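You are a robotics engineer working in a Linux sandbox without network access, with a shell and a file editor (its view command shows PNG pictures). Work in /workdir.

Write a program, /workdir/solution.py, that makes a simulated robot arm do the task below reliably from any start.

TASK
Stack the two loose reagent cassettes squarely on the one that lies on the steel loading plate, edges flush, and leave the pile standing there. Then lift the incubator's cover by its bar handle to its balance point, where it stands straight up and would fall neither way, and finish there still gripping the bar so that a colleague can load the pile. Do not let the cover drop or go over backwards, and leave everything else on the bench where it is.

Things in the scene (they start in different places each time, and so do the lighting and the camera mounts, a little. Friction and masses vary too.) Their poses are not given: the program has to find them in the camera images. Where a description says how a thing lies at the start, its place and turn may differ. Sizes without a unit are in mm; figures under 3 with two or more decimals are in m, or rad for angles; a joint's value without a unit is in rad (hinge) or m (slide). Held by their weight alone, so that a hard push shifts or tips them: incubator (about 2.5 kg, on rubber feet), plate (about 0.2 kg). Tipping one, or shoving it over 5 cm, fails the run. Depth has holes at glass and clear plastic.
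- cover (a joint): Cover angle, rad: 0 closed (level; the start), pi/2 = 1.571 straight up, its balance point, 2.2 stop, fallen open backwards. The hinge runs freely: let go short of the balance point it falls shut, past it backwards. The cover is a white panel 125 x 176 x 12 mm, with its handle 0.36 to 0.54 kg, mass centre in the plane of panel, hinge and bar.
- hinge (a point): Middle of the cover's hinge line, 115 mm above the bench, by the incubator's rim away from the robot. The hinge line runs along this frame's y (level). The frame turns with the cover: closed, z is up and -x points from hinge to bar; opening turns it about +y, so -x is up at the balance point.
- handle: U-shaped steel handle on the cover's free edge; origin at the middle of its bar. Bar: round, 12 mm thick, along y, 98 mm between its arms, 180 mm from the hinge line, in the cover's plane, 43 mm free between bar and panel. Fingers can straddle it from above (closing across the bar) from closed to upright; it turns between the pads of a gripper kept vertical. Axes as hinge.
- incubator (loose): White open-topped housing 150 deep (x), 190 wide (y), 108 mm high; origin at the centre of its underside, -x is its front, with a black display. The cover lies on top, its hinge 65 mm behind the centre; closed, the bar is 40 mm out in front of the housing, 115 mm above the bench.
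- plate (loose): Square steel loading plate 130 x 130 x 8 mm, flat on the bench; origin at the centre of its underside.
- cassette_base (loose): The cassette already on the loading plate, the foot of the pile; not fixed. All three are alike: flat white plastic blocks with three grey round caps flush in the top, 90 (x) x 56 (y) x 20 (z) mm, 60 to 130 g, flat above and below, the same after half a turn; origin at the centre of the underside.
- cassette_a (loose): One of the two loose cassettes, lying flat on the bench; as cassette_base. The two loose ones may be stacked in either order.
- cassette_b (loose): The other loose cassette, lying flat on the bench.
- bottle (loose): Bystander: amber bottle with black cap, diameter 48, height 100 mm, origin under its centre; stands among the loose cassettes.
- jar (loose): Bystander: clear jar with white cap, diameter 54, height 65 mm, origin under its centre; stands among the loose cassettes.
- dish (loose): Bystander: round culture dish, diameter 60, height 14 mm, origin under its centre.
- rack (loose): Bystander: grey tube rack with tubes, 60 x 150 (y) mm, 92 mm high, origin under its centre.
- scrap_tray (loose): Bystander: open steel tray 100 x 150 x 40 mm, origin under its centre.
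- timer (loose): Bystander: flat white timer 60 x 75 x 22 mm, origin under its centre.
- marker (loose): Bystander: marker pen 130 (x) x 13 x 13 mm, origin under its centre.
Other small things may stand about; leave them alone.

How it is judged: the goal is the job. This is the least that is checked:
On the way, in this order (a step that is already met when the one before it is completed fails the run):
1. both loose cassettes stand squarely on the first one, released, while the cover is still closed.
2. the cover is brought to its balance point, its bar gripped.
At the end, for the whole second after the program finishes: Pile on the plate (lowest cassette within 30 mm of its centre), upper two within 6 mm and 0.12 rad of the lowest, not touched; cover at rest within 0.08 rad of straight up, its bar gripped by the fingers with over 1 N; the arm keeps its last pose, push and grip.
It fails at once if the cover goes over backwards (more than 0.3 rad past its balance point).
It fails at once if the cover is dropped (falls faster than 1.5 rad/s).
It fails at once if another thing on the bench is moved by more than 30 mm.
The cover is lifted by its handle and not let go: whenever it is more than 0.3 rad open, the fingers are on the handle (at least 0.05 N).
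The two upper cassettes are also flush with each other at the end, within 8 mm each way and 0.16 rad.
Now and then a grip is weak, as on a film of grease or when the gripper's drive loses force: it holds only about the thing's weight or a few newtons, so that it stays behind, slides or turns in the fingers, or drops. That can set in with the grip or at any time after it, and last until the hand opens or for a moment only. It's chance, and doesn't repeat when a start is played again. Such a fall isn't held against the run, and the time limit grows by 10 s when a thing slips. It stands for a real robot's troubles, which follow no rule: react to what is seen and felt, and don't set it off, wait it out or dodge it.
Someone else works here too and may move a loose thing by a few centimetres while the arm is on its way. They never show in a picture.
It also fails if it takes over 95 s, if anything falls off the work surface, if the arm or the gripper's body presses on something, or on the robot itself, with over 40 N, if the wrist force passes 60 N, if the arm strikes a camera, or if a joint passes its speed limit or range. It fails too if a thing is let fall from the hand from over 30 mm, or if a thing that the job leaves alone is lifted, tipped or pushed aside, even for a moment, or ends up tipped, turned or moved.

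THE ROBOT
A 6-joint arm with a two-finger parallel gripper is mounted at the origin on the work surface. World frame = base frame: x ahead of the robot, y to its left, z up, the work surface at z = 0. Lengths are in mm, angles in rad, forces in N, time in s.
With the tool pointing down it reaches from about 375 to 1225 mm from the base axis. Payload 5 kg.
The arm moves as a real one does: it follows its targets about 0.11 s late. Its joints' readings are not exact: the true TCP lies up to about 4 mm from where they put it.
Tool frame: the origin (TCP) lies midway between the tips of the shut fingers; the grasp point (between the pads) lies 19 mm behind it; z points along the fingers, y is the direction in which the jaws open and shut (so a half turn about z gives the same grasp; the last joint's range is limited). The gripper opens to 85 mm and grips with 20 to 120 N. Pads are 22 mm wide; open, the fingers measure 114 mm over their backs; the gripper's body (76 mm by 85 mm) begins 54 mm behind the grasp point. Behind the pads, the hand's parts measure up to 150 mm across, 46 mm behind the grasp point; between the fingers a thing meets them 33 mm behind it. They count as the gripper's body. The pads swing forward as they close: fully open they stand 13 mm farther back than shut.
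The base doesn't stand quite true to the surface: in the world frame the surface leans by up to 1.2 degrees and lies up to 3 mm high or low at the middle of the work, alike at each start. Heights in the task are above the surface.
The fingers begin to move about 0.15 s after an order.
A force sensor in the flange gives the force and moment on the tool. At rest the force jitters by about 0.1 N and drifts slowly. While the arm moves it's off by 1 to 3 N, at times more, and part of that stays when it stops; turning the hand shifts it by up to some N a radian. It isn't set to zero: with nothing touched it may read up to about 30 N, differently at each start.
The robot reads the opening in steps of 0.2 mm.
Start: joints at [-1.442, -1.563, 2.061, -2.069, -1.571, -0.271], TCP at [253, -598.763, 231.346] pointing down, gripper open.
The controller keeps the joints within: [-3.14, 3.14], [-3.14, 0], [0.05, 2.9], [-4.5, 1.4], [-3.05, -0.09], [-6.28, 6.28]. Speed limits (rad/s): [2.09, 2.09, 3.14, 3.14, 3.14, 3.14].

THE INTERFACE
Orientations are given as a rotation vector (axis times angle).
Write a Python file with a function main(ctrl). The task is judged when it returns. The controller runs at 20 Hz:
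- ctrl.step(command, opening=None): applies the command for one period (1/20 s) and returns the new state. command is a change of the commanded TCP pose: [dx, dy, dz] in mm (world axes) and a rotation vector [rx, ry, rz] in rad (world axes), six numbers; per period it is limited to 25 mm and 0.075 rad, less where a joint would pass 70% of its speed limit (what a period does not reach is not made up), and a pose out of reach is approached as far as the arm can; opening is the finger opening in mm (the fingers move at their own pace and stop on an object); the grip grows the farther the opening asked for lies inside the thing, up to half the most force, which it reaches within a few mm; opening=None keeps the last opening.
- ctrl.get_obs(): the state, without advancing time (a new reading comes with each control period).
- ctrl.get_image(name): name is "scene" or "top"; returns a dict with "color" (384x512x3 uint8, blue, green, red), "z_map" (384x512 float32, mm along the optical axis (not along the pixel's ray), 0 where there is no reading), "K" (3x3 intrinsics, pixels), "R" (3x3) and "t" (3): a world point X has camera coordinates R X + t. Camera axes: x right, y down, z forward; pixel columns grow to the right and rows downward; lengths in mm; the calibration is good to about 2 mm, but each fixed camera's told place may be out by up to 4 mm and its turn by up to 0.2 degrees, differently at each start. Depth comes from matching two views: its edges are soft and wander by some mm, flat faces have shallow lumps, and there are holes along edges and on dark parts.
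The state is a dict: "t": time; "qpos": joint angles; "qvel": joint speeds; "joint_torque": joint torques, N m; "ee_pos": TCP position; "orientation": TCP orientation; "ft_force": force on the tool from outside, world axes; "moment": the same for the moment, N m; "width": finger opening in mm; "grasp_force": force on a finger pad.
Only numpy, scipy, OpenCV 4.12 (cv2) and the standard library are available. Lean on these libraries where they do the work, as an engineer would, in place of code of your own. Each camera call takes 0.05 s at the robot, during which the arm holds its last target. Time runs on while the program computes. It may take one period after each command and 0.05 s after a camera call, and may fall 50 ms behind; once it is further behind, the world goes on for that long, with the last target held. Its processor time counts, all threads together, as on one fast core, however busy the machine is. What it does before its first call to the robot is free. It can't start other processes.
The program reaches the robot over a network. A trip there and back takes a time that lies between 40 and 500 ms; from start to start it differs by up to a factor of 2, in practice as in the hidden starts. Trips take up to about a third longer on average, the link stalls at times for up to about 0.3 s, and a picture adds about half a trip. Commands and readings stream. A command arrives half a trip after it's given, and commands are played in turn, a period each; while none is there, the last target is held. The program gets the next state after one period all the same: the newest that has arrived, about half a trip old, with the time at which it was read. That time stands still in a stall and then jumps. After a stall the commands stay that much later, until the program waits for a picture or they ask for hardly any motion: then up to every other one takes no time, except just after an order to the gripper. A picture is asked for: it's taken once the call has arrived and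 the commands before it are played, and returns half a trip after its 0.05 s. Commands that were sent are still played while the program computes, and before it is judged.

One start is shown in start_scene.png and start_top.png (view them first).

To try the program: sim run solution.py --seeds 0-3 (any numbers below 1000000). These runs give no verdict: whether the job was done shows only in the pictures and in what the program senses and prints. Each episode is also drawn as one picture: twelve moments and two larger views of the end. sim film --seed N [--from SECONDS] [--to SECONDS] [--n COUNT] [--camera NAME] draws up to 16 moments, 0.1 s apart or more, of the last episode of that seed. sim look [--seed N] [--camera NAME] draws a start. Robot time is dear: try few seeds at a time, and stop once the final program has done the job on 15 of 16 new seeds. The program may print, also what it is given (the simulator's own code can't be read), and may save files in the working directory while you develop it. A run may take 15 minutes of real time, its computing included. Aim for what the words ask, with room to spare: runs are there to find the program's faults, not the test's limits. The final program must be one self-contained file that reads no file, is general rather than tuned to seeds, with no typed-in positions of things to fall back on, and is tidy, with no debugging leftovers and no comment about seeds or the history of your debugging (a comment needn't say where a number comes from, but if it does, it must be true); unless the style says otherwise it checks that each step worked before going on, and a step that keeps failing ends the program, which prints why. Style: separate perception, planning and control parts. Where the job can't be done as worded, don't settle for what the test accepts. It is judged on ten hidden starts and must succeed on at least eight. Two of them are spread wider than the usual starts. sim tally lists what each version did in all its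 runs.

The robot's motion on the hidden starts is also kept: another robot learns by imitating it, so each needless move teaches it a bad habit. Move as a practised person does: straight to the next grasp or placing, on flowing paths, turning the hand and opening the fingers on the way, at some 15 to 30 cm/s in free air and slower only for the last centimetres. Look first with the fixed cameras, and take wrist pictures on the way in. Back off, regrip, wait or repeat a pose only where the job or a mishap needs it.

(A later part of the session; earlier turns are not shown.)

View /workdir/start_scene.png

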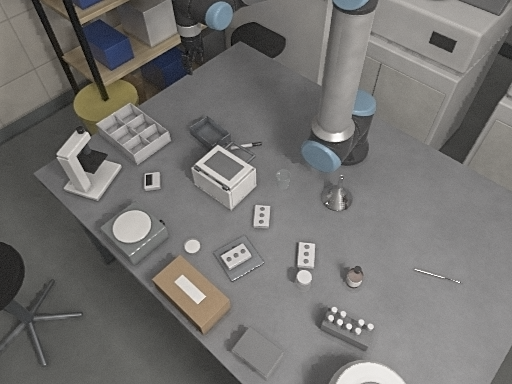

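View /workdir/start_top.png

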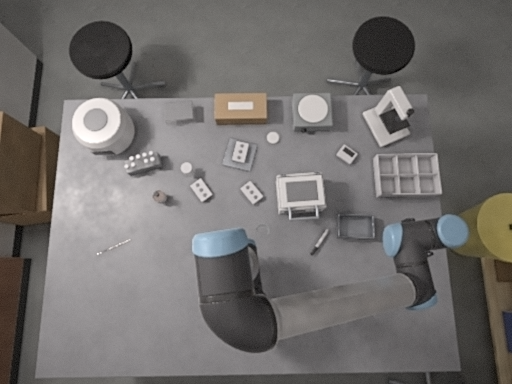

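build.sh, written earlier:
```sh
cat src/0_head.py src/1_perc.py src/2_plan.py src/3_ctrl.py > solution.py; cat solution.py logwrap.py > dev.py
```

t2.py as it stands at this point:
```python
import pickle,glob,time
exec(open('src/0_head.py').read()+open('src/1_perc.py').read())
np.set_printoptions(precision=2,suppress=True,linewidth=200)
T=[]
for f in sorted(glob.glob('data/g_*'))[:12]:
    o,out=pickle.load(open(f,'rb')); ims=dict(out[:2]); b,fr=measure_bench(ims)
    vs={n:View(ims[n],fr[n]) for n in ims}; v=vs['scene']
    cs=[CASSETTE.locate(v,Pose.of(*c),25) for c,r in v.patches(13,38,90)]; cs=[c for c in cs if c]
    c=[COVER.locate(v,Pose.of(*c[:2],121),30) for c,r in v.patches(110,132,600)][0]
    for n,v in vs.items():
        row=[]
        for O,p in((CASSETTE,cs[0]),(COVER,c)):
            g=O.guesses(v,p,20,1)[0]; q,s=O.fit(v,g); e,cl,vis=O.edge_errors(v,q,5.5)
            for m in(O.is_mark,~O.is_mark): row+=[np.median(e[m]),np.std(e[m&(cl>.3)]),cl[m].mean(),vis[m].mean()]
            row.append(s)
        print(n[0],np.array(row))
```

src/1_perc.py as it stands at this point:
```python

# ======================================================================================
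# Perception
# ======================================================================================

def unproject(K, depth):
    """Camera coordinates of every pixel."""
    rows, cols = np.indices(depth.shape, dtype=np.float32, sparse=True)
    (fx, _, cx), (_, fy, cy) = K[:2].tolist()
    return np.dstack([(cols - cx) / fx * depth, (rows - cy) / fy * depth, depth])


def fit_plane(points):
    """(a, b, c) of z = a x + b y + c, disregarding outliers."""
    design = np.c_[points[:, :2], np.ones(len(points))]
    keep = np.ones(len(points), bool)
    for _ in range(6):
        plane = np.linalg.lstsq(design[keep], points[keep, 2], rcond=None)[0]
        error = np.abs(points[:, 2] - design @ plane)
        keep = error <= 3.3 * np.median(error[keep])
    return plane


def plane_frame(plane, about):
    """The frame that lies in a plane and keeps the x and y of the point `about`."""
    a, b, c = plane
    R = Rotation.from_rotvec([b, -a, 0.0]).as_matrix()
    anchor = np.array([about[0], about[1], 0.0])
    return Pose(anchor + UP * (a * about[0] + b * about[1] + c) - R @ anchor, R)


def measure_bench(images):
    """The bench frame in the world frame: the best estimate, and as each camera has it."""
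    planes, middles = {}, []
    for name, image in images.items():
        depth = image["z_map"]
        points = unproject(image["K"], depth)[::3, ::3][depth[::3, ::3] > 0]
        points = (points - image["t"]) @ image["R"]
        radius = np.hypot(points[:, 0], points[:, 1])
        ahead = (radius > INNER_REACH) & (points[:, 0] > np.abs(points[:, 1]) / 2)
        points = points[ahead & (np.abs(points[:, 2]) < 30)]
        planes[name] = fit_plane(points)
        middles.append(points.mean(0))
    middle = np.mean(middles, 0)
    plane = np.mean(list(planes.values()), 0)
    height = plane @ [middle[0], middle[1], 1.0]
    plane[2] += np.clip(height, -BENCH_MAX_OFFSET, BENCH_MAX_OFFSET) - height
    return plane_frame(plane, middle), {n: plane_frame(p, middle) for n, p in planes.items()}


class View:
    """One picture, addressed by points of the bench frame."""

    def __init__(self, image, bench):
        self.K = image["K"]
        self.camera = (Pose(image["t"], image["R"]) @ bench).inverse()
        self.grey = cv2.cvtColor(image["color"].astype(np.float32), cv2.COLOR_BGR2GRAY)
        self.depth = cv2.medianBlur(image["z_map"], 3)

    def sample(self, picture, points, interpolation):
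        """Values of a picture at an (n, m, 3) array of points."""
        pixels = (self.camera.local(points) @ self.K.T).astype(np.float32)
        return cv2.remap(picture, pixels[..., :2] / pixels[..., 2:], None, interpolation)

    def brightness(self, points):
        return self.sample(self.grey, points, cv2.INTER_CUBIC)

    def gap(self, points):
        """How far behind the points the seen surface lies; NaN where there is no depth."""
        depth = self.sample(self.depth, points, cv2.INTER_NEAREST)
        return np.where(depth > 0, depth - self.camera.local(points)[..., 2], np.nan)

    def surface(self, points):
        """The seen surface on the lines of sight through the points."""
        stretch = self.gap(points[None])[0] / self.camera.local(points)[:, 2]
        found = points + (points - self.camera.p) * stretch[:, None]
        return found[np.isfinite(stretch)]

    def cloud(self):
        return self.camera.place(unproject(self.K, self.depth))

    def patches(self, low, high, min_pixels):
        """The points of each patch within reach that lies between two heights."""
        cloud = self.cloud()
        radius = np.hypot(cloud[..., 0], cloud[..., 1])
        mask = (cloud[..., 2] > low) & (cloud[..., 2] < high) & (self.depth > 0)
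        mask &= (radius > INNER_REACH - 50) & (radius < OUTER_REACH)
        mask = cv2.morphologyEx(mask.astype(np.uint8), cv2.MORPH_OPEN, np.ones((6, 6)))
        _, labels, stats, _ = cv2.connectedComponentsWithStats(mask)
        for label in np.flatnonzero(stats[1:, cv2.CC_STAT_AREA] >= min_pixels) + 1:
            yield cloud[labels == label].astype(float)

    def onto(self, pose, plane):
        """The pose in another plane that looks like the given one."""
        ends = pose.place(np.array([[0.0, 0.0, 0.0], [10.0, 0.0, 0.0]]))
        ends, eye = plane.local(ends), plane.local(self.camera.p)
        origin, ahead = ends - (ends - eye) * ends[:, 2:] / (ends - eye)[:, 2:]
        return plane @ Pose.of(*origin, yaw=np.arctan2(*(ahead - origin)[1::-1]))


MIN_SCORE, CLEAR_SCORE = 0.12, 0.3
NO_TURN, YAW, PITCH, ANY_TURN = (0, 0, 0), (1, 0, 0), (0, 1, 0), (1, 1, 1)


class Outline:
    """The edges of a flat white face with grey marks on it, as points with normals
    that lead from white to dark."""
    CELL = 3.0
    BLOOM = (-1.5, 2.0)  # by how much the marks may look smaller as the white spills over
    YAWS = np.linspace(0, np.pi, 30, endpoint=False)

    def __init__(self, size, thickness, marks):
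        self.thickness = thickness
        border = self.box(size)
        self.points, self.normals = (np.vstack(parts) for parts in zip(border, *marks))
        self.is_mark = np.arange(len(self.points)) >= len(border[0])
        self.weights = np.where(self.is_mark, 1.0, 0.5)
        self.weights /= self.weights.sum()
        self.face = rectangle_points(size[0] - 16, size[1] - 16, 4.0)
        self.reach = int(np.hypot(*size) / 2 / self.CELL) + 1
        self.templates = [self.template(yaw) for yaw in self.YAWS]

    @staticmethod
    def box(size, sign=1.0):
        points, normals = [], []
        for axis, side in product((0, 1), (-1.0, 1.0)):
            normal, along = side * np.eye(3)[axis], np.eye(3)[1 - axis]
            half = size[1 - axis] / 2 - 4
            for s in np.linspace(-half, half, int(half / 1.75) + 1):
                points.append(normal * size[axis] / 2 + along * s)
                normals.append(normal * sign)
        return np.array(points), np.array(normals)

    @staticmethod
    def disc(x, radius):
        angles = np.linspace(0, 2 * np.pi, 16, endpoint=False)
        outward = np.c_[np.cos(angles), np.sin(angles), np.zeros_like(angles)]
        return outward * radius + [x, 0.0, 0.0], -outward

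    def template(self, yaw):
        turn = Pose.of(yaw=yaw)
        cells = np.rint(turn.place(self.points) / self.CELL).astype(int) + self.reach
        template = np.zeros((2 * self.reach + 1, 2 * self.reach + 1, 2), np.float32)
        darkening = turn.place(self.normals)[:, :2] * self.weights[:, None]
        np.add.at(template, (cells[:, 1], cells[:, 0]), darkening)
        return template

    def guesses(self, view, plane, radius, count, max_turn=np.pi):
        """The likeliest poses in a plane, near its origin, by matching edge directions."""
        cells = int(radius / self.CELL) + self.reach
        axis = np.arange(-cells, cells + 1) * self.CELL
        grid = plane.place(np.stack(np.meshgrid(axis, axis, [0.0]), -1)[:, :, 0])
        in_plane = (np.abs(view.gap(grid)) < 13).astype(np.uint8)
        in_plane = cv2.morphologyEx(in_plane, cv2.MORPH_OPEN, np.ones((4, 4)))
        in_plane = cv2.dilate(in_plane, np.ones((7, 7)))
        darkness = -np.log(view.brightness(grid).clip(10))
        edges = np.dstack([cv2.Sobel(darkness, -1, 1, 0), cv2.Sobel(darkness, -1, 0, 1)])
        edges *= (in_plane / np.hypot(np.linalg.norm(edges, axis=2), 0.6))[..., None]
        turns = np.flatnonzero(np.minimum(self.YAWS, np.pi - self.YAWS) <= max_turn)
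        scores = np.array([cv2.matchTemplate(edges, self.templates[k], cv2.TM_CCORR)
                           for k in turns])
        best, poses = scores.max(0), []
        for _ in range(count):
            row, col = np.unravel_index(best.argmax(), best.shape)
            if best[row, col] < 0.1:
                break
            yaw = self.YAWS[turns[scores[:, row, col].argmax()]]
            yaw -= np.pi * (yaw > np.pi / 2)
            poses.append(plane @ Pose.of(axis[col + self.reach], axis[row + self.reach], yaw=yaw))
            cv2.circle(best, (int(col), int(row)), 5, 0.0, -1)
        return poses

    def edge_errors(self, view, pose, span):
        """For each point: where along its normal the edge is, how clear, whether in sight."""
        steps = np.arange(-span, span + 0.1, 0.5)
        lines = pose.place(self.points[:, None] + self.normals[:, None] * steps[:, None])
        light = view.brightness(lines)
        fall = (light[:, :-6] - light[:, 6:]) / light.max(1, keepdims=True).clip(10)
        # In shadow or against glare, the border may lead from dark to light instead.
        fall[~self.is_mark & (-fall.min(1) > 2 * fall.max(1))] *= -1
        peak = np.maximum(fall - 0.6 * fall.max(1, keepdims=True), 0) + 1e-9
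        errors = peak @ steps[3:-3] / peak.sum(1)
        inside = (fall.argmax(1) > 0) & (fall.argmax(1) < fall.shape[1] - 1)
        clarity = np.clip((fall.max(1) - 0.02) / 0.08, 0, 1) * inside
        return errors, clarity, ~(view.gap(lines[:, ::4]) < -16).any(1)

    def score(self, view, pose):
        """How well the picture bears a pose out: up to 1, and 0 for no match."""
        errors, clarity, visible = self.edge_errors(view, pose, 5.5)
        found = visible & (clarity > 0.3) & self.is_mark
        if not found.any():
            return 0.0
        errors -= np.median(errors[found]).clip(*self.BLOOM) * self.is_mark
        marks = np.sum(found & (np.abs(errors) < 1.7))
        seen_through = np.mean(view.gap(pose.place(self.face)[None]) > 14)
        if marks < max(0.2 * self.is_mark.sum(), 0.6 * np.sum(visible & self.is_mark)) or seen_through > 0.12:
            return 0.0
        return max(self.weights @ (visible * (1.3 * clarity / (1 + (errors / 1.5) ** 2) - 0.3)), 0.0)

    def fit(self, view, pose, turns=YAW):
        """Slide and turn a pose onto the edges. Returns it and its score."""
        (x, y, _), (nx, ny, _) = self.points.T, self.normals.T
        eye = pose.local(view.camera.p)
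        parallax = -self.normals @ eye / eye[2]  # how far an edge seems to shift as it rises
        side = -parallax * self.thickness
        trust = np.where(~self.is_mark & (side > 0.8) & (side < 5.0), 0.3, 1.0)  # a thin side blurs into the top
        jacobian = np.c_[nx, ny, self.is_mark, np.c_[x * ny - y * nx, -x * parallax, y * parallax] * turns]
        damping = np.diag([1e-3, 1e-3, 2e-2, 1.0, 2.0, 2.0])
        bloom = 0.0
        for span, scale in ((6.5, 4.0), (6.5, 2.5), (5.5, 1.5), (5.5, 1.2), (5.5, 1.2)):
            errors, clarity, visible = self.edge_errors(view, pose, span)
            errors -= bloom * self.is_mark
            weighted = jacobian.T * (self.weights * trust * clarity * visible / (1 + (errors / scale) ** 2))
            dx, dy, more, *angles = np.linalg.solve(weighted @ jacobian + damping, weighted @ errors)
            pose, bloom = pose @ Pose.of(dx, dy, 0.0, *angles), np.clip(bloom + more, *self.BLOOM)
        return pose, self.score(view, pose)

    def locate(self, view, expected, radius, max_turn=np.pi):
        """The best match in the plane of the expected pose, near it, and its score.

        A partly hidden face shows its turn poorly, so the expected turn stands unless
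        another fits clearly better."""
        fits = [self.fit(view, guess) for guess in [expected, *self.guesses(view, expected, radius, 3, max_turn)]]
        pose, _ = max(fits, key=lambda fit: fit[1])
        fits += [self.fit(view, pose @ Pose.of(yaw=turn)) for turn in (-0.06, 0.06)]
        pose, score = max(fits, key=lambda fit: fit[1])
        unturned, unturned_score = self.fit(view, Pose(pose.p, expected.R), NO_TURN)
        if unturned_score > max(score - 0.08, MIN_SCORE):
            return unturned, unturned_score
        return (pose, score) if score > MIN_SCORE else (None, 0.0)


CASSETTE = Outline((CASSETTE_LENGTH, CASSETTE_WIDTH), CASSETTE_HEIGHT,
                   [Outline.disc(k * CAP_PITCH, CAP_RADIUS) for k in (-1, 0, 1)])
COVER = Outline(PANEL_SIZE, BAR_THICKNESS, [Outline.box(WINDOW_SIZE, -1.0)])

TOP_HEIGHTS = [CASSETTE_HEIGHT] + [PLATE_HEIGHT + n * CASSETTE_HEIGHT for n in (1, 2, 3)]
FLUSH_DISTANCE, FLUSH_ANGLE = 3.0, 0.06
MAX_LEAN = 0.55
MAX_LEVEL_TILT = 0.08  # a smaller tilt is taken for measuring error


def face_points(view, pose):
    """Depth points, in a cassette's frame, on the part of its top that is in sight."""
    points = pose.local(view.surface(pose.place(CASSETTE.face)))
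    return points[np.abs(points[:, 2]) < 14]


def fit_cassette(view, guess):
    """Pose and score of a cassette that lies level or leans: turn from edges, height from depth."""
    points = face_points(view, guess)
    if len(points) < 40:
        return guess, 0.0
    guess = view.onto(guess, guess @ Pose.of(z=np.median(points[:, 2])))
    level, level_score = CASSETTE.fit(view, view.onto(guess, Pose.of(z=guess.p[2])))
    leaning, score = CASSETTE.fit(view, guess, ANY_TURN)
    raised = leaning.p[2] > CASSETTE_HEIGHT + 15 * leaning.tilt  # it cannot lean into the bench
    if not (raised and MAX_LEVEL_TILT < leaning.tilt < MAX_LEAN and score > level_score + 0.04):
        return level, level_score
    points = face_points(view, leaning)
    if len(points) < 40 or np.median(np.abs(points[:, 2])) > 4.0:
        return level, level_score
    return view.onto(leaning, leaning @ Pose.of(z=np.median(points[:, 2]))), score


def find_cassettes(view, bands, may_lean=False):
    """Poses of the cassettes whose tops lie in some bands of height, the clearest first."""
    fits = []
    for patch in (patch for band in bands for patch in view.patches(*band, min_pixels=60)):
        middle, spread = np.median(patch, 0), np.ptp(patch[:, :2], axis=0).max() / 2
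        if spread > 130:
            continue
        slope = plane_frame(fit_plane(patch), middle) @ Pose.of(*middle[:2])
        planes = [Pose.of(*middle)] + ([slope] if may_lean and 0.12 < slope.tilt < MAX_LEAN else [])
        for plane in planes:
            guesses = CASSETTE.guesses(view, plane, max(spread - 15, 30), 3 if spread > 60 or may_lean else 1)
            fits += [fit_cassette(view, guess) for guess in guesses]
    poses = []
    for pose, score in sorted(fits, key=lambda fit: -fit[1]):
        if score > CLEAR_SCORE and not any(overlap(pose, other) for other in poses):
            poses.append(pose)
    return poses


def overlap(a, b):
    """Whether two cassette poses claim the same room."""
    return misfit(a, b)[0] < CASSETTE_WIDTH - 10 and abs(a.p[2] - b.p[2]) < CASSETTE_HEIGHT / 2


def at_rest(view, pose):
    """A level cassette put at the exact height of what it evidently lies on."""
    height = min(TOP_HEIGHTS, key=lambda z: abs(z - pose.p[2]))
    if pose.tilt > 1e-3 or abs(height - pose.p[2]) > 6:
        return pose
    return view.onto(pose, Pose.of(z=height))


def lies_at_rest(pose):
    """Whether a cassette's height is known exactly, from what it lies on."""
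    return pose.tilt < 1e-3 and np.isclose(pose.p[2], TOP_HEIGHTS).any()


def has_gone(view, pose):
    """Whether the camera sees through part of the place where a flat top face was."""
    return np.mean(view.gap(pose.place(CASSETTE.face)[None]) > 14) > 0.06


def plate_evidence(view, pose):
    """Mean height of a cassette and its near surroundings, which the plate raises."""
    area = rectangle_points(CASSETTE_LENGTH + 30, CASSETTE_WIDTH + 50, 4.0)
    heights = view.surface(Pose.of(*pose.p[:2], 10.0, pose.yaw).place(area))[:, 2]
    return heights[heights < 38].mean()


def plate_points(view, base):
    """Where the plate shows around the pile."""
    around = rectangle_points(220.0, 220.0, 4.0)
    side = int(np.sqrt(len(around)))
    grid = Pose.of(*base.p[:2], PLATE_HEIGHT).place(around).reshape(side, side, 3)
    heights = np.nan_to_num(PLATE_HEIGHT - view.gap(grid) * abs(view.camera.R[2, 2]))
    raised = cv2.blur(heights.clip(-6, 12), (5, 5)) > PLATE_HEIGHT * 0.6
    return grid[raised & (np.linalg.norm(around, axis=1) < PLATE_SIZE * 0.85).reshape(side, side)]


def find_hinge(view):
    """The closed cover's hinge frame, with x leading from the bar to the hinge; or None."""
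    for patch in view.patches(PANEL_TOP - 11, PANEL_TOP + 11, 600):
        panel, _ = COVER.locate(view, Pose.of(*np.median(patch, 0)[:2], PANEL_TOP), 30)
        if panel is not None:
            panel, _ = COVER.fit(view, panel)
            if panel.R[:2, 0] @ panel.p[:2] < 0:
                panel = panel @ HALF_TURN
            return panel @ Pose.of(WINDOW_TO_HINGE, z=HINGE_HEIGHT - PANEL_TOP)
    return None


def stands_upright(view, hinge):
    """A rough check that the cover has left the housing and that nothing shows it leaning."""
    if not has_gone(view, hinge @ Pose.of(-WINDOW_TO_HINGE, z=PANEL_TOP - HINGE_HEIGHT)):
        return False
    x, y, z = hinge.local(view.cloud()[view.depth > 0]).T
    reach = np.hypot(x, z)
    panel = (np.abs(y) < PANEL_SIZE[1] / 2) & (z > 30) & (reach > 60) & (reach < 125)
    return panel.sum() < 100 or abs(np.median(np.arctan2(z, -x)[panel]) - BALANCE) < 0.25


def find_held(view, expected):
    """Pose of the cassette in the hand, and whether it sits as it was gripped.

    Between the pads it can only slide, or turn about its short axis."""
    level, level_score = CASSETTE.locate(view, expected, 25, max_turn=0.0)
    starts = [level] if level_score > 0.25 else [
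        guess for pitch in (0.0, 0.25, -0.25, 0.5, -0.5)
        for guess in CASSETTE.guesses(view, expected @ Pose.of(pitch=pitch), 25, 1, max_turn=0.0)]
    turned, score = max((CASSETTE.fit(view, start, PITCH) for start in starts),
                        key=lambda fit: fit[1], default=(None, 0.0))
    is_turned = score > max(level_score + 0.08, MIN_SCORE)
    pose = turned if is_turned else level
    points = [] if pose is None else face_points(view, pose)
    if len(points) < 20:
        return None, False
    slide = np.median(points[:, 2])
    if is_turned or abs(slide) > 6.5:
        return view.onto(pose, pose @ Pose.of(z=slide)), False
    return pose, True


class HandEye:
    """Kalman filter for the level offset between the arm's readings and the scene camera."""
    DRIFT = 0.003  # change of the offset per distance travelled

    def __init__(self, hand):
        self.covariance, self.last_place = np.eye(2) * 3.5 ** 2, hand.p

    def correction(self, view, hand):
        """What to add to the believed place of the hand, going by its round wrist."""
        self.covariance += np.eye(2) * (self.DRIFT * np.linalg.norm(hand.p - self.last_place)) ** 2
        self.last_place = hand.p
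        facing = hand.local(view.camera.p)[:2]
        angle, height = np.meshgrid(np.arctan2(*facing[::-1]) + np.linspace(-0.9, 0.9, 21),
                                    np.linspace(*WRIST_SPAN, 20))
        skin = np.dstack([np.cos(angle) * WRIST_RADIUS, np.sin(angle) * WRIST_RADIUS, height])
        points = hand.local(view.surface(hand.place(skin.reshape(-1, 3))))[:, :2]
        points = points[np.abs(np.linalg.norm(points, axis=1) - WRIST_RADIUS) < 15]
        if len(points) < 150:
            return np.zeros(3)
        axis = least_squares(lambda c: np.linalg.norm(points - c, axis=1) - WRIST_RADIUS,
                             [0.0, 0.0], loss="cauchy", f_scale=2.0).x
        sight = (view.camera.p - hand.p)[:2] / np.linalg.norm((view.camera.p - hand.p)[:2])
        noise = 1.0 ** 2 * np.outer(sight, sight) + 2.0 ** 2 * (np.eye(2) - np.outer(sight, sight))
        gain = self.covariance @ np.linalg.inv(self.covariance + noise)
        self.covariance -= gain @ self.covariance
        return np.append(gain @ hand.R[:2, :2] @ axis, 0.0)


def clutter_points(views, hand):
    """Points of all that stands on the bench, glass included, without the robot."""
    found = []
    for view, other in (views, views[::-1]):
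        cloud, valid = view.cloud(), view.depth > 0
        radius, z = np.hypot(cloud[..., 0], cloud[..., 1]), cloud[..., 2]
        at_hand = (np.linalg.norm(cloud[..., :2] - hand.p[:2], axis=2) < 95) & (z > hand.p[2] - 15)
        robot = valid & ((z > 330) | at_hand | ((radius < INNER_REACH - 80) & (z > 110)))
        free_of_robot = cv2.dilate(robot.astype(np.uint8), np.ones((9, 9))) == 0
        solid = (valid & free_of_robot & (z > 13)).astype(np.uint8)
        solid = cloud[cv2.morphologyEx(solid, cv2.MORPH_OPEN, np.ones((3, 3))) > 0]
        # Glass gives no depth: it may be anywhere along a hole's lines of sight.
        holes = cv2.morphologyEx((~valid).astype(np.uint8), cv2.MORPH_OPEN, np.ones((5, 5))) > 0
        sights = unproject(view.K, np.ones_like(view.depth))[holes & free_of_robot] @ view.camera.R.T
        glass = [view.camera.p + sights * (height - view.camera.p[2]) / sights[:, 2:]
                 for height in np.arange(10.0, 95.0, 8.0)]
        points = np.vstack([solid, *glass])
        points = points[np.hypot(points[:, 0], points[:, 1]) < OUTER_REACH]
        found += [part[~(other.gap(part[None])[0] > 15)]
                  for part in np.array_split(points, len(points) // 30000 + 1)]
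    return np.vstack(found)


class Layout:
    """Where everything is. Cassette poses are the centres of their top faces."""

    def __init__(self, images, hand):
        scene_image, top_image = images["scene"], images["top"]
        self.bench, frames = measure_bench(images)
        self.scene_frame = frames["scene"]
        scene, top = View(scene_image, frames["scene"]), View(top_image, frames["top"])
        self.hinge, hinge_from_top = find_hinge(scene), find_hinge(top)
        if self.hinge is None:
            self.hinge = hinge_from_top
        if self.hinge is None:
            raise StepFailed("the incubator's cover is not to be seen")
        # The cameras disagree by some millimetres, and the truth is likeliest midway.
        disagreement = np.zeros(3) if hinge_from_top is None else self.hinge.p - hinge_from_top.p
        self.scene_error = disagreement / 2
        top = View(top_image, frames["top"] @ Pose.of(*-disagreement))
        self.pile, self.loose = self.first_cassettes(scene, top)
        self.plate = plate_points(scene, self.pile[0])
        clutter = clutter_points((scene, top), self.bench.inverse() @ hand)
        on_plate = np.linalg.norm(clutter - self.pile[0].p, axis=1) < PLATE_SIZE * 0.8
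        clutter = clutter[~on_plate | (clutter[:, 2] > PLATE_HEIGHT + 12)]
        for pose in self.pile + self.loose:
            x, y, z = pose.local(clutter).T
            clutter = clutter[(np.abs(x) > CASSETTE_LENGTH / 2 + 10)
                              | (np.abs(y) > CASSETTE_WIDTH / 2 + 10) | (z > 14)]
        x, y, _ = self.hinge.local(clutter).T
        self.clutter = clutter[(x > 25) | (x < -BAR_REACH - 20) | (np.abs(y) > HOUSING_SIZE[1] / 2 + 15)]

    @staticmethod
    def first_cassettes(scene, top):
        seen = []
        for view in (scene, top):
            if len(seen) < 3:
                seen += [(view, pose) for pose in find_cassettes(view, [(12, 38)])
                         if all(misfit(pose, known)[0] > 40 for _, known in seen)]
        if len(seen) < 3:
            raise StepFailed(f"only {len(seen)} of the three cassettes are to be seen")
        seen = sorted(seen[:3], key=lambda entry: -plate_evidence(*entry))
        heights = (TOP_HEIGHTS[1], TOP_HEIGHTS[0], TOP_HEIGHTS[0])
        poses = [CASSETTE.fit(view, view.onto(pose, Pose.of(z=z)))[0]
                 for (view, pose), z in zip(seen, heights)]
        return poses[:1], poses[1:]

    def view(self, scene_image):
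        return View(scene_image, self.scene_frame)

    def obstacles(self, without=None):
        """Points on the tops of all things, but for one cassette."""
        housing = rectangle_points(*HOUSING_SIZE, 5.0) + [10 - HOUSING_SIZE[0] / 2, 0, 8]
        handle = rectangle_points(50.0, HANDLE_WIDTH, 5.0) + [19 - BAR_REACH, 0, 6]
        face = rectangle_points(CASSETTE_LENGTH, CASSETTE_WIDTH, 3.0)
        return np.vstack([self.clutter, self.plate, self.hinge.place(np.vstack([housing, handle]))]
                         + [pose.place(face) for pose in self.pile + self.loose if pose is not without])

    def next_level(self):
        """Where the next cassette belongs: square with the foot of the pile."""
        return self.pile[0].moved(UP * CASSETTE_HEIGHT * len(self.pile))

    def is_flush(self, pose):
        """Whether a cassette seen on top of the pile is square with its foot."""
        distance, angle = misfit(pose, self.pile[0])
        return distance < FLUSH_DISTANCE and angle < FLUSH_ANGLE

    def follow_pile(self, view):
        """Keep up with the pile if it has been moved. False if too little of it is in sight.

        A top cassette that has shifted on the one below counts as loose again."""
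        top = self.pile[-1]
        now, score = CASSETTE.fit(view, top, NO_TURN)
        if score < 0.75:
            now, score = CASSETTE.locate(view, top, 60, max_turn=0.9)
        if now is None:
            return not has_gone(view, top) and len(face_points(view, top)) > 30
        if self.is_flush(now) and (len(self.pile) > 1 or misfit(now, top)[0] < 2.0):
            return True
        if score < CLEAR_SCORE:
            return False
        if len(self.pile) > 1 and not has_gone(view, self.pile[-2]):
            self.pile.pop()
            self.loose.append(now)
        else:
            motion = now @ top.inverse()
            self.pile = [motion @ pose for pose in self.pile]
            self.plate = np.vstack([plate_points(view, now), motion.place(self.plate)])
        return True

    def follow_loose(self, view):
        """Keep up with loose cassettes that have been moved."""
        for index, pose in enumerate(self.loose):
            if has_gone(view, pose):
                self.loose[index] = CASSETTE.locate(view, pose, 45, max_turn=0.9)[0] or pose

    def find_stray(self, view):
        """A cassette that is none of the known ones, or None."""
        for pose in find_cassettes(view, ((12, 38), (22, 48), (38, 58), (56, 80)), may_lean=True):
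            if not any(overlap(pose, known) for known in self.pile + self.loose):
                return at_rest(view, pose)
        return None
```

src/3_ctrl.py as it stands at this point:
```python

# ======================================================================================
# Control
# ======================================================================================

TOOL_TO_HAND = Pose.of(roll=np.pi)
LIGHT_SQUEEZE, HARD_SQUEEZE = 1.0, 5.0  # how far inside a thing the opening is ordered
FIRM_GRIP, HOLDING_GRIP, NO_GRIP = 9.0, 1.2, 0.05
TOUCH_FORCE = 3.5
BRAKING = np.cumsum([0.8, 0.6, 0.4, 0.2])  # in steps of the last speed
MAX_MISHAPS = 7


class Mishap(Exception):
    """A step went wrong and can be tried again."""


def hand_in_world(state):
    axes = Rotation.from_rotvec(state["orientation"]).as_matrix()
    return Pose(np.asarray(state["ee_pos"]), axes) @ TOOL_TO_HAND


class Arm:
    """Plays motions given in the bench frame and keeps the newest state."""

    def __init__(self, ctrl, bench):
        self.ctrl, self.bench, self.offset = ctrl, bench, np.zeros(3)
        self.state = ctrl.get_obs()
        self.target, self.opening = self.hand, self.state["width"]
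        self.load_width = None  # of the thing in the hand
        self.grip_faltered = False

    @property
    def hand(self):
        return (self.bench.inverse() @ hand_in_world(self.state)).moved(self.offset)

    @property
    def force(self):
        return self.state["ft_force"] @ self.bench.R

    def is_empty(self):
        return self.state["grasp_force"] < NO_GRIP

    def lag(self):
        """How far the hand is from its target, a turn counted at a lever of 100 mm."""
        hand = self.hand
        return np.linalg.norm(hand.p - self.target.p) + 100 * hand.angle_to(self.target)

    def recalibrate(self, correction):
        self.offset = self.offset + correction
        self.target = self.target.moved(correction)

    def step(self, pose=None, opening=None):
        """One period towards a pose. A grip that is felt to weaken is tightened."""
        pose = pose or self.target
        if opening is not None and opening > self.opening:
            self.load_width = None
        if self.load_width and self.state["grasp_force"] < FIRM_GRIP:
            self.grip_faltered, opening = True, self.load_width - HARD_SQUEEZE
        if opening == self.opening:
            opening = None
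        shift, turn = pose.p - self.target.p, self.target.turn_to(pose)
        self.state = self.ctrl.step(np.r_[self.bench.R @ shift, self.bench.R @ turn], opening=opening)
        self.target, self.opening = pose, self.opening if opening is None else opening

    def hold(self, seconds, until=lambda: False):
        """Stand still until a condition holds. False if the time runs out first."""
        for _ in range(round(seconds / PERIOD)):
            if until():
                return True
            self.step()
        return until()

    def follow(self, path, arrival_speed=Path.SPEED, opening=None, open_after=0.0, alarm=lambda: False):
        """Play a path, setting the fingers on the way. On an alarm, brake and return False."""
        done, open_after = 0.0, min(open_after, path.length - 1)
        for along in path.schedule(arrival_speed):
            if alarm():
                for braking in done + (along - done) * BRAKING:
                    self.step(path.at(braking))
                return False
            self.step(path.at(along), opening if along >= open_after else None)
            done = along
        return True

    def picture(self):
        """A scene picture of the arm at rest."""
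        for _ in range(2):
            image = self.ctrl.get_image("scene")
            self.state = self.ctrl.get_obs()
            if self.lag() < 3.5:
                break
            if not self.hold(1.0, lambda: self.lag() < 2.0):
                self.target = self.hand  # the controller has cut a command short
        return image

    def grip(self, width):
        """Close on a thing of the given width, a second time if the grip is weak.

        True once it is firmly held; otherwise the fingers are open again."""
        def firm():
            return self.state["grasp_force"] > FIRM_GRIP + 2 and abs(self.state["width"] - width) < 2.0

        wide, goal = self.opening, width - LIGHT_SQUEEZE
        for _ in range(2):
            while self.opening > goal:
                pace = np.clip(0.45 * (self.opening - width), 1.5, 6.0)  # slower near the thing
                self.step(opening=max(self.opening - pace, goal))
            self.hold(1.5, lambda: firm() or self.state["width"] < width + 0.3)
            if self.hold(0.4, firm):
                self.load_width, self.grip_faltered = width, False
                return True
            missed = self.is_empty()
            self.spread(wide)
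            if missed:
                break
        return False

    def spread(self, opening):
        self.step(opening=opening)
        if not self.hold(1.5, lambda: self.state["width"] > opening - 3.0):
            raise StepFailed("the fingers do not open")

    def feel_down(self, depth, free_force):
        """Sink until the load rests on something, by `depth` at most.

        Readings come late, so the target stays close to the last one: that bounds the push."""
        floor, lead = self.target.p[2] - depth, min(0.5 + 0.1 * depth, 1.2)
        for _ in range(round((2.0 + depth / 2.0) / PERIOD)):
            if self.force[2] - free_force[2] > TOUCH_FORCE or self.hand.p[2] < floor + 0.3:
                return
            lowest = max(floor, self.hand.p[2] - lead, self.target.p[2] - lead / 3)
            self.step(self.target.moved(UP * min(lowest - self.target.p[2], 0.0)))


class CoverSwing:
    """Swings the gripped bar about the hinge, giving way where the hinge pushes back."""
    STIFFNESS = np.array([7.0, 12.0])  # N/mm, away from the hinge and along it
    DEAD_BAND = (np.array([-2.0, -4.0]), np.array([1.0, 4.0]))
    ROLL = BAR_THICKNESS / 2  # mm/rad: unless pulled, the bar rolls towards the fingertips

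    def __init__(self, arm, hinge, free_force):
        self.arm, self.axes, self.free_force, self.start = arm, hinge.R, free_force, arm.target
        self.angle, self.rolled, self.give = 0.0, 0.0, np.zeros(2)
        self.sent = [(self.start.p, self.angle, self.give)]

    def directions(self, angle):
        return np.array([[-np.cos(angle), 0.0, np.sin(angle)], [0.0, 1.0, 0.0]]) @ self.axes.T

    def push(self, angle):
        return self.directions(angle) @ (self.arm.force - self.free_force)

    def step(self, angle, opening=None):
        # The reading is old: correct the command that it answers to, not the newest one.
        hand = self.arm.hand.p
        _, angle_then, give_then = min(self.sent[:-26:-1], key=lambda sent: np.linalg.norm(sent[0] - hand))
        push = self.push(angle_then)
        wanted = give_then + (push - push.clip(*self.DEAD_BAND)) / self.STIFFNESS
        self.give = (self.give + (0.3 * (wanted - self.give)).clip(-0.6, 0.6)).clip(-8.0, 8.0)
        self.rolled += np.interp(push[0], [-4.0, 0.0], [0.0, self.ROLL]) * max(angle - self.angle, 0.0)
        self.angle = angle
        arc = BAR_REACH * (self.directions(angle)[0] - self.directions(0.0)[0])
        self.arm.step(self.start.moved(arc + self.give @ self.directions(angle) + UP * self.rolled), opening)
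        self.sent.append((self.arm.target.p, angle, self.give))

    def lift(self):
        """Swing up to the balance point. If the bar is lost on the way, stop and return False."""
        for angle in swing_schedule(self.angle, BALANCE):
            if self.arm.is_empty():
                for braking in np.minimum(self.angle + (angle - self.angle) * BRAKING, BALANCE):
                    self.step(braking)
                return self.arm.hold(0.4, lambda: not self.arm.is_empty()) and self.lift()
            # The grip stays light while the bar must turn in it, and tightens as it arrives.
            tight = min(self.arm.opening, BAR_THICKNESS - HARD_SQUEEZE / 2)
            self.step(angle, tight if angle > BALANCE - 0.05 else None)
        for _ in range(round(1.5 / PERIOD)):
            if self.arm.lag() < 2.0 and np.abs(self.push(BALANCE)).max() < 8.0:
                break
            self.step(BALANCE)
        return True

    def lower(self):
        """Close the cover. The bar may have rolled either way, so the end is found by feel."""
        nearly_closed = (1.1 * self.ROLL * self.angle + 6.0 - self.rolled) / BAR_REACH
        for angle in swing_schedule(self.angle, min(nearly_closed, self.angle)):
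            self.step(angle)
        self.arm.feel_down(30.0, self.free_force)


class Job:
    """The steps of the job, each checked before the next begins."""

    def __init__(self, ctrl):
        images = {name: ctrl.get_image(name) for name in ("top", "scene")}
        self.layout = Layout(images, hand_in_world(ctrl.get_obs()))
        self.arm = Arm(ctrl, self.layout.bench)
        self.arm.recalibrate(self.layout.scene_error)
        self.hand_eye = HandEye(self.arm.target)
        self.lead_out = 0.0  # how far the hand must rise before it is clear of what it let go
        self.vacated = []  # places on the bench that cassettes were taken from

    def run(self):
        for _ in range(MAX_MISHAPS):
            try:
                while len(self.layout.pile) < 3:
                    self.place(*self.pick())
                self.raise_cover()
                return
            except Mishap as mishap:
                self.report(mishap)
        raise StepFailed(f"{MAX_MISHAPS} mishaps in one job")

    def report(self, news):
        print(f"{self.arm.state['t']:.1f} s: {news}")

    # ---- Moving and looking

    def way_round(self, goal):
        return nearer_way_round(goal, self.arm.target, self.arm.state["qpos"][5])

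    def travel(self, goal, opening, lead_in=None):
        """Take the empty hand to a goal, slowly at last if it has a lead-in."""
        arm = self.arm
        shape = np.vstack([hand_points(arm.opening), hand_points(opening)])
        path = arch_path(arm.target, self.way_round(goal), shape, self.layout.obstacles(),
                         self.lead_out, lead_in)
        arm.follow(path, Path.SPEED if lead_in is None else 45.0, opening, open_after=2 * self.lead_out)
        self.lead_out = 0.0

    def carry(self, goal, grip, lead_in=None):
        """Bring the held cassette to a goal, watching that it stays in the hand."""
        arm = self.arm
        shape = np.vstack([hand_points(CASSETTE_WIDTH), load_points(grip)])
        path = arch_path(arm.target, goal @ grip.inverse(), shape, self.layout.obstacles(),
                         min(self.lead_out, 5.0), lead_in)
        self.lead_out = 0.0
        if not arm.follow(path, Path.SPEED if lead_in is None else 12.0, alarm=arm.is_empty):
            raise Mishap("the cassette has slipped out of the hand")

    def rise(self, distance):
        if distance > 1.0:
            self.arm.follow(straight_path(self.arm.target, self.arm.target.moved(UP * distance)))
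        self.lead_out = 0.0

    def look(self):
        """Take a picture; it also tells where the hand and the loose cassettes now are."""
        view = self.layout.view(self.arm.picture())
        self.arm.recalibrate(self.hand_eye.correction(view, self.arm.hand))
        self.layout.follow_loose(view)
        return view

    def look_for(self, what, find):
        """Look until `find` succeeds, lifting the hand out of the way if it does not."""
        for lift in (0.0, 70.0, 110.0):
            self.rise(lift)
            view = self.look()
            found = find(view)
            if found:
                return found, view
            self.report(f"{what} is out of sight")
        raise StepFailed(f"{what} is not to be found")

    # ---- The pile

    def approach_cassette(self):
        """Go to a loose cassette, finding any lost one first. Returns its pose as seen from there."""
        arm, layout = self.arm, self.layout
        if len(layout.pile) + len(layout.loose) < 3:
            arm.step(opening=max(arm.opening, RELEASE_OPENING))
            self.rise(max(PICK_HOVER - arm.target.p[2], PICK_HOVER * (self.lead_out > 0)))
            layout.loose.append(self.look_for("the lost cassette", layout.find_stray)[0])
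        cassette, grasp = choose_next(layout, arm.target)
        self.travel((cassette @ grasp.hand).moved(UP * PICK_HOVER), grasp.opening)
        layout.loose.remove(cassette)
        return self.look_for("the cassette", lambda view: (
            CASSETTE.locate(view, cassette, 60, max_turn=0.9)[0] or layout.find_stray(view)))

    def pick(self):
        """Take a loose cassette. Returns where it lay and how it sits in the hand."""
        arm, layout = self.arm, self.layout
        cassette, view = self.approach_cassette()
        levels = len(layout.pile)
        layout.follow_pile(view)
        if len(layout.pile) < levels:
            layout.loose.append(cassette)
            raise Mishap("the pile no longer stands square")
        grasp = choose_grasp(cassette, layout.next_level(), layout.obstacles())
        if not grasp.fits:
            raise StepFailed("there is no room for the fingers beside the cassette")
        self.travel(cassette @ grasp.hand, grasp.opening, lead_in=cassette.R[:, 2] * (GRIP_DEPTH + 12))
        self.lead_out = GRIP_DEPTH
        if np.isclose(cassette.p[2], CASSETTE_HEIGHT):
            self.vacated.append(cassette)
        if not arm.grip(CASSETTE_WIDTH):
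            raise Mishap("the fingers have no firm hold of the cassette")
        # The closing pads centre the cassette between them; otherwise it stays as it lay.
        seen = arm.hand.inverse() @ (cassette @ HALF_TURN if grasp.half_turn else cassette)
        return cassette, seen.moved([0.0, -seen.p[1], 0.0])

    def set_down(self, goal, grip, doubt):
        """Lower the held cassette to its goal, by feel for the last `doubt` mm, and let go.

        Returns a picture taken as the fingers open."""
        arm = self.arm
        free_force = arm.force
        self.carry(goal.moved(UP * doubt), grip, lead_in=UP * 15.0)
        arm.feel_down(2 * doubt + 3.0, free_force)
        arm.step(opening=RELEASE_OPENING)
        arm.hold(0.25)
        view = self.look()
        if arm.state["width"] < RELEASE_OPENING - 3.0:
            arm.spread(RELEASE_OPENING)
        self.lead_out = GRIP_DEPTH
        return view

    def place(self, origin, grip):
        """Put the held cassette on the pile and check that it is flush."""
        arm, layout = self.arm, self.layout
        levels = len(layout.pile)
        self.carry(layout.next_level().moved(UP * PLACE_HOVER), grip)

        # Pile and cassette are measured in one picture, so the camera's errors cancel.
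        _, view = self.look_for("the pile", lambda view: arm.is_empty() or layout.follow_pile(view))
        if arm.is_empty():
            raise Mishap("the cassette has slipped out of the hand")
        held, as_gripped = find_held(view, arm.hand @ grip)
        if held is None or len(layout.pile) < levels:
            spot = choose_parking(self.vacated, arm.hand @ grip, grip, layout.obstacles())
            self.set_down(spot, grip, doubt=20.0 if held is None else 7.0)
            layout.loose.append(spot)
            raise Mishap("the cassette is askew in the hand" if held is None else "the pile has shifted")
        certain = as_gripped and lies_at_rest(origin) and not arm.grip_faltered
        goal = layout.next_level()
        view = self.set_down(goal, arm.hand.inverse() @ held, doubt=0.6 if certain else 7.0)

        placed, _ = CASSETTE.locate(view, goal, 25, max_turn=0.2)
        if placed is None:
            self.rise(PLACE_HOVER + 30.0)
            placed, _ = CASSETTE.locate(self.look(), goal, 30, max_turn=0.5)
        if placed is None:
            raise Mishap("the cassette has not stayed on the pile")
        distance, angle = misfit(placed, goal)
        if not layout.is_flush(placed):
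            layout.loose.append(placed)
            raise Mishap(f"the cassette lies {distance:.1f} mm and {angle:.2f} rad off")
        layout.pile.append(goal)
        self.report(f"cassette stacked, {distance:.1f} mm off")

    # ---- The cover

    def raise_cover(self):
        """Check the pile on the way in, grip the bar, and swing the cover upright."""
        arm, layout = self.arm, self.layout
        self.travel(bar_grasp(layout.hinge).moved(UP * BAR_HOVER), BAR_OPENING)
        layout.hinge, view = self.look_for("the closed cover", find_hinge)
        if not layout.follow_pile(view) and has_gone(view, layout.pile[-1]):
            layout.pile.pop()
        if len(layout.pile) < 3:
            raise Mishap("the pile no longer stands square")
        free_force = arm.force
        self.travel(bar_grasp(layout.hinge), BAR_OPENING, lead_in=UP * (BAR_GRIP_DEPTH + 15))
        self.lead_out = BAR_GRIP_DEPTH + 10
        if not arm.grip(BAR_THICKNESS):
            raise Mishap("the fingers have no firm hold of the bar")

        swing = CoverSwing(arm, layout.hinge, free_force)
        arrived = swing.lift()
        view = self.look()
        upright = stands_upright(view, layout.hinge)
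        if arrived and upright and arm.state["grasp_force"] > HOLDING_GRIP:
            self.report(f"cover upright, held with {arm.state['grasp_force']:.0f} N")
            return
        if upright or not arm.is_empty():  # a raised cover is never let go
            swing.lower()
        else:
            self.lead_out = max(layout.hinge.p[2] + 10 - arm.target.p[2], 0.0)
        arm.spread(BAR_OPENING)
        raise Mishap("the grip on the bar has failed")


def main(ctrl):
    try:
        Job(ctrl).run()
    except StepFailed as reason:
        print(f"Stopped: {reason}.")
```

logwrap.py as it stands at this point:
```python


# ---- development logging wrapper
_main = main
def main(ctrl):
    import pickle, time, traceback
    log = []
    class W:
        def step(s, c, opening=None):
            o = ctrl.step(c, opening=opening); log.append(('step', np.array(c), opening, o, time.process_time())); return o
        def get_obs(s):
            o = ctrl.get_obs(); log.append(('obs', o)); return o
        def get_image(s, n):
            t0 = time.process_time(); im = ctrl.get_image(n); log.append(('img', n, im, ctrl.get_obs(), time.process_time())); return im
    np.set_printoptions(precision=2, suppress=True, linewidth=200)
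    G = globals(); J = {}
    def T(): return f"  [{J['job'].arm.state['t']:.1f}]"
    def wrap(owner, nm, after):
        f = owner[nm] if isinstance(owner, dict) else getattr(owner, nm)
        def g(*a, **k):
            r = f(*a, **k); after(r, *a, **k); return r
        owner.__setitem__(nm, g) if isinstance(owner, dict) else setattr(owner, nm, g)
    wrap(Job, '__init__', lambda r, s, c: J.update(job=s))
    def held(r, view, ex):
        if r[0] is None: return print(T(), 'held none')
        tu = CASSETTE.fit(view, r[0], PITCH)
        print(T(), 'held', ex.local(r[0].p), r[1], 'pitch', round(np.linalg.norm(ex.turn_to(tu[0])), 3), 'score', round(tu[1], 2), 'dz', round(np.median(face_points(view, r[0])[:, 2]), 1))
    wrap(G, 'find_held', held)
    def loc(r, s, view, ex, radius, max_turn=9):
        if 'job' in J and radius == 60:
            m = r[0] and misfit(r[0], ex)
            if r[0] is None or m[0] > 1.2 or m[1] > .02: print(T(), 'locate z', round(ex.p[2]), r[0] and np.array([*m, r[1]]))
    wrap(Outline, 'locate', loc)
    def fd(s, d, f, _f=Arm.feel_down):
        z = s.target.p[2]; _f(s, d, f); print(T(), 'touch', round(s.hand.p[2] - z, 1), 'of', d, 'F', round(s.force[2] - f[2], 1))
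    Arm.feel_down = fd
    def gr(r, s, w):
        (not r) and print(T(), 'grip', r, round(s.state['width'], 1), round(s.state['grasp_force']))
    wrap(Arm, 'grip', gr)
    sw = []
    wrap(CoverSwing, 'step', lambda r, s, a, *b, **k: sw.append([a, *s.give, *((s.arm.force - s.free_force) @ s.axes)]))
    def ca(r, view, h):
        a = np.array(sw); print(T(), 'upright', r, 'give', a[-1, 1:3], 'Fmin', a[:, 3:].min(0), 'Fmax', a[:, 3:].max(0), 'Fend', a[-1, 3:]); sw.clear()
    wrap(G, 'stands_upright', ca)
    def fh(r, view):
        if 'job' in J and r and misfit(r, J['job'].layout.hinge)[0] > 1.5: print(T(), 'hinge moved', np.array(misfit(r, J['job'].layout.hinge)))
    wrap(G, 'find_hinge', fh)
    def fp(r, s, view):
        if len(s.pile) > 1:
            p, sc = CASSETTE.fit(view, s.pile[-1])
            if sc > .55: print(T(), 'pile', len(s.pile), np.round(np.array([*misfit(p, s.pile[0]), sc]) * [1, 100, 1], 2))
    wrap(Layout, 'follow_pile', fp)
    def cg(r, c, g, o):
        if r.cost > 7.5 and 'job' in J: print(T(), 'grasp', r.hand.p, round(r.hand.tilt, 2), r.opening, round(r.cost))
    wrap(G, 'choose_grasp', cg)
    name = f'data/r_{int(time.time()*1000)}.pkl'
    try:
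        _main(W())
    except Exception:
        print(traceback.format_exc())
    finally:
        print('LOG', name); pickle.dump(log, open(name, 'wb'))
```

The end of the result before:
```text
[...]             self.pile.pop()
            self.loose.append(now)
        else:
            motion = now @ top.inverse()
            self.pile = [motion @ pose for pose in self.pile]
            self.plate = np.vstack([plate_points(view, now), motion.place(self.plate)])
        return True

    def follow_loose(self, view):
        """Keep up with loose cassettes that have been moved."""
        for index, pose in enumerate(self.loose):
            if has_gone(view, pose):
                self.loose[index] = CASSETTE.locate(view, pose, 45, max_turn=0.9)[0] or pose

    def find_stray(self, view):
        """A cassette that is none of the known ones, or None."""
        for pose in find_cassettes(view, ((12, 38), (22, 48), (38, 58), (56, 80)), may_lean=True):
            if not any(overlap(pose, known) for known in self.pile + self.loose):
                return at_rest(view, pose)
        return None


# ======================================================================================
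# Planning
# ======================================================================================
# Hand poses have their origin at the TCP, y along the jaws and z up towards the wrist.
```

```bash
cd /workdir; python3 - <<'E'
s=open('src/1_perc.py').read()
a=s.index("def stands_upright"); b=s.index("def find_held")
s=s[:a]+'''def cover_angle(view, hinge):
    """The cover's rough angle from depth; None if too little of it shows, as when seen edge-on."""
    window = hinge @ Pose.of(-WINDOW_TO_HINGE, z=PANEL_TOP - HINGE_HEIGHT)
    if len(face_points(view, window)) > len(CASSETTE.face) / 2:
        return 0.0
    x, y, z = hinge.local(view.cloud()[view.depth > 0]).T
    reach = np.hypot(x, z)
    panel = (np.abs(y) < PANEL_SIZE[1] / 2) & (z > 30) & (reach > 60) & (reach < 125)
    return np.median(np.arctan2(z, -x)[panel]) if panel.sum() > 100 else None


'''+s[b:]
s=s.replace('''        if self.is_flush(now) and (len(self.pile) > 1 or misfit(now, top)[0] < 2.0):
            return True
''','''        if self.is_flush(now):
            if len(self.pile) == 1 and score > 2 * CLEAR_SCORE:
                self.pile[0] = now
            return True
''')
s=s.replace("def overlap(a, b)","def same_place(a, b)").replace("any(overlap(","any(same_place(")
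s=s.replace("CASSETTE_LENGTH / 2 + 10)","CASSETTE_LENGTH / 2 + 12)").replace("CASSETTE_WIDTH / 2 + 10)","CASSETTE_WIDTH / 2 + 12)")
s=s.replace('''        trust = np.where(~self.is_mark & (side > 0.8) & (side < 5.0), 0.3, 1.0)  # a thin side blurs into the top
''','''        blurred = ~self.is_mark & (side > 0.8) & (side < 5.0)  # a thin side face merges with the top
        trust = self.weights * np.where(blurred, 0.3, 1.0)
''').replace("(self.weights * trust * clarity","(trust * clarity")
s=s.replace('''        fits = [self.fit(view, guess) for guess in [expected, *self.guesses(view, expected, radius, 3, max_turn)]]
''','''        guesses = [expected] + self.guesses(view, expected, radius, 3, max_turn)
        fits = [self.fit(view, guess) for guess in guesses]
''')
s=s.replace('''        if marks < max(0.2 * self.is_mark.sum(), 0.6 * np.sum(visible & self.is_mark)) or seen_through > 0.12:
''','''        enough_marks = max(0.2 * self.is_mark.sum(), 0.6 * np.sum(visible & self.is_mark))
        if marks < enough_marks or seen_through > 0.12:
''')
s=s.replace('''        for plane in planes:
            guesses = CASSETTE.guesses(view, plane, max(spread - 15, 30), 3 if spread > 60 or may_lean else 1)
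''','''        count = 3 if spread > 60 or may_lean else 1
        for plane in planes:
            guesses = CASSETTE.guesses(view, plane, max(spread - 15, 30), count)
''')
a=s.index("        clutter = clutter_points((scene"); b=s.index("    @staticmethod\n    def first_cassettes")
s=s[:a]+'''        self.clutter = self.bystanders(clutter_points((scene, top), self.bench.inverse() @ hand))

    def bystanders(self, points):
        """The points that belong to none of the job's own things, whose shapes are known."""
        own = np.linalg.norm(points - self.pile[0].p, axis=1) < PLATE_SIZE * 0.8
        own &= points[:, 2] < PLATE_HEIGHT + 12
        for pose in self.pile + self.loose:
            x, y, z = pose.local(points).T
            own |= (np.abs(x) < CASSETTE_LENGTH / 2 + 12) & (np.abs(y) < CASSETTE_WIDTH / 2 + 12) & (z < 14)
        x, y, _ = self.hinge.local(points).T
        own |= (x < 25) & (x > -BAR_REACH - 20) & (np.abs(y) < HOUSING_SIZE[1] / 2 + 15)
        return points[~own]

'''+s[b:]
s=s.replace('''    def first_cassettes(scene, top):
''','''    def first_cassettes(scene, top):
        """The cassette on the plate, and the two loose ones."""
''')
s=s.replace("and that nothing","and that nothing")
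open('src/1_perc.py','w').write(s)

s=open('src/3_ctrl.py').read()
a=s.index("    def lift(self)"); b=s.index("class Job")
s=s[:a]+'''    def in_trouble(self):
        return self.arm.is_empty() or np.linalg.norm(self.arm.force - self.free_force) > 21.0

    def relax(self):
        """Stay at this angle until the readings have caught up and the strain has gone."""
        for _ in range(round(2.5 / PERIOD)):
            if self.arm.lag() < 2.0 and np.abs(self.push(self.angle)).max() < 8.0:
                return
            self.step(self.angle)

    def lift(self):
        """Swing up to the balance point, pausing if the strain grows. False if the bar is lost."""
        for _ in range(6):
            for angle in swing_schedule(self.angle, BALANCE):
                if self.in_trouble():
                    for braking in np.minimum(self.angle + (angle - self.angle) * BRAKING, BALANCE):
                        self.step(braking)
                    break
                # The grip stays light while the bar must turn in it, and tightens as it arrives.
                tight = min(self.arm.opening, BAR_THICKNESS - HARD_SQUEEZE / 2)
                self.step(angle, tight if angle > BALANCE - 0.05 else None)
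            self.relax()
            if self.arm.is_empty():
                return False
            if self.angle > BALANCE - 0.005:
                return True
        return False

    def lower(self):
        """Close the cover. The bar has moved between the pads, so the end is found by feel."""
        sunk = 1.1 * self.ROLL * self.angle + (BAR_GRIP_DEPTH if self.arm.grip_faltered else 6.0)
        for angle in swing_schedule(self.angle, min((sunk - self.rolled) / BAR_REACH, self.angle)):
            self.step(angle)
        self.arm.feel_down(self.arm.target.p[2] - self.start.p[2] + 12.0, self.free_force)


'''+s[b:]
s=s.replace(".clip(-8.0, 8.0)",".clip(-BAR_GRIP_DEPTH, BAR_GRIP_DEPTH)")
s=s.replace('''        self.give = (self.give + (0.3 * (wanted - self.give)).clip(-0.6, 0.6)).clip(-BAR_GRIP_DEPTH, BAR_GRIP_DEPTH)
''','''        wanted = wanted.clip(-BAR_GRIP_DEPTH, BAR_GRIP_DEPTH)
        self.give = self.give + (0.3 * (wanted - self.give)).clip(-0.6, 0.6)
''')
s=s.replace('''        view = self.look()
        upright = stands_upright(view, layout.hinge)
        if arrived and upright and arm.state["grasp_force"] > HOLDING_GRIP:''','''        seen_angle = cover_angle(self.look(), layout.hinge)
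        looks_upright = seen_angle is not None and abs(seen_angle - BALANCE) < 0.25
        if arrived and (looks_upright or seen_angle is None) and arm.state["grasp_force"] > HOLDING_GRIP:''').replace("if upright or not","if looks_upright or not")
open('src/3_ctrl.py','w').write(s)
s=open('logwrap.py').read().replace("'stands_upright'","'cover_angle'").replace("'upright', r","'angle', r and round(r, 3)"); open('logwrap.py','w').write(s)
E
sh build.sh; cat dev.py inject.py > inj.py; cat >> inj.py <<'E'
def PLAN(rng, k, want):
    if want > 50 and k <= 2: return (int(rng.integers(14, 24)), int(rng.integers(3, 9)), 55.93 + .03 * k)
    if want < 20 and not hasattr(PLAN, 'done'):
        PLAN.done = 1; return (1, 9, 12.3)
GRASP_OPTIONS = [o for o in GRASP_OPTIONS if abs(o[1]) >= 10]
E
sim run inj.py --seeds 21-22
```

```text
seed 21: ran (34.69 s, 0.96 s of it while the program computed)
  peaks (forces smoothed over 0.04 s; joint_speed as a share of its limit): {'wrist_N': 37.96, 'joint_speed': 0.41}
  printed:
      [1.0] grasp [-10.   0. -17.] 0.0 76.0 9
       INJECT 6.9 (16, 4, 55.96) [444. 135.  53.]
      [8.4] held [-2.21  1.31 -0.  ] True pitch 0.021 score 0.39 dz -0.7
      [11.4] touch -6.4 of 17.0 F 7.3
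    12.0 s: cassette stacked, 1.0 mm off
      [12.0] grasp [-10.   0. -17.] 0.0 76.0 9
      [14.3] pile 2 [1.15 0.82 0.85]
      [14.3] grasp [-10.   0. -17.] 0.0 76.0 9
       INJECT 16.7 (22, 3, 55.99) [595. 160.  80.]
      [17.9] locate z 48 [1.24 0.   0.36]
      [17.9] held [ 0.41  0.3  -4.18] False pitch 0.229 score 0.27 dz -0.1
      [20.8] touch -6.2 of 17.0 F 4.3
    21.4 s: cassette stacked, 1.1 mm off
      [23.9] pile 3 [0.85 0.89 0.88]
       INJECT 25.4 (1, 9, 12.3) [ 407. -178.   95.]
      [26.3] angle 0.0 give [0.73 0.  ] Fmin [-7.66 -0.69 -3.32] Fmax [3.62 0.56 5.67] Fend [ 0.21 -0.07 -0.02]
      [27.3] touch -0.3 of 23.117789981725124 F 12.9
    27.7 s: the grip on the bar has failed
      [28.6] pile 3 [0.85 1.04 0.88]
      [33.3] angle 1.642 give [1.43 0.01] Fmin [-7.23 -4.94 -4.39] Fmax [7.24 4.35 5.7 ] Fend [-2.7   1.56  0.39]
    33.3 s: cover upright, held with 42 N
    LOG data/r_1799222044500.pkl
seed 22: ran (33.57 s, 0.63 s of it while the program computed)
  peaks (forces smoothed over 0.04 s; joint_speed as a share of its limit): {'wrist_N': 32.35, 'joint_speed': 0.36}
  printed:
      [0.9] grasp [-10.   0. -17.] 0.0 76.0 9
      [4.3] grasp [-10.   0. -17.] 0.0 76.0 9
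       INJECT 7.1 (23, 3, 55.96) [472.  90.  63.]
      [8.6] locate z 28 [1.98 0.01 0.21]
      [8.6] held [ 2.42  0.92 -0.  ] True pitch 0.002 score 0.48 dz -0.4
      [11.4] touch -5.5 of 17.0 F 4.5
    12.0 s: cassette stacked, 0.3 mm off
      [14.3] pile 2 [0.46 0.32 0.79]
       INJECT 16.7 (19, 6, 55.99) [401. 323.  94.]
      [18.3] held [ 0.22  0.82 -0.  ] True pitch 0.058 score 0.54 dz -0.6
      [21.2] touch -5.7 of 17.0 F 7.0
    21.8 s: cassette stacked, 0.6 mm off
      [24.8] pile 3 [0.81 0.27 0.86]
       INJECT 26.3 (1, 9, 12.3) [ 417. -248.   95.]
      [32.2] angle 1.717 give [15.58 -0.02] Fmin [-14.09  -5.04  -9.76] Fmax [ 6.24  4.09 34.14] Fend [-4.08 -0.72  6.66]
    32.2 s: cover upright, held with 62 N
    LOG data/r_1799222044796.pkl
seed 21 drawn, picture: /workdir/pics/film_46_21.png
seed 22 drawn, picture: /workdir/pics/film_46_22.png
2 run
```

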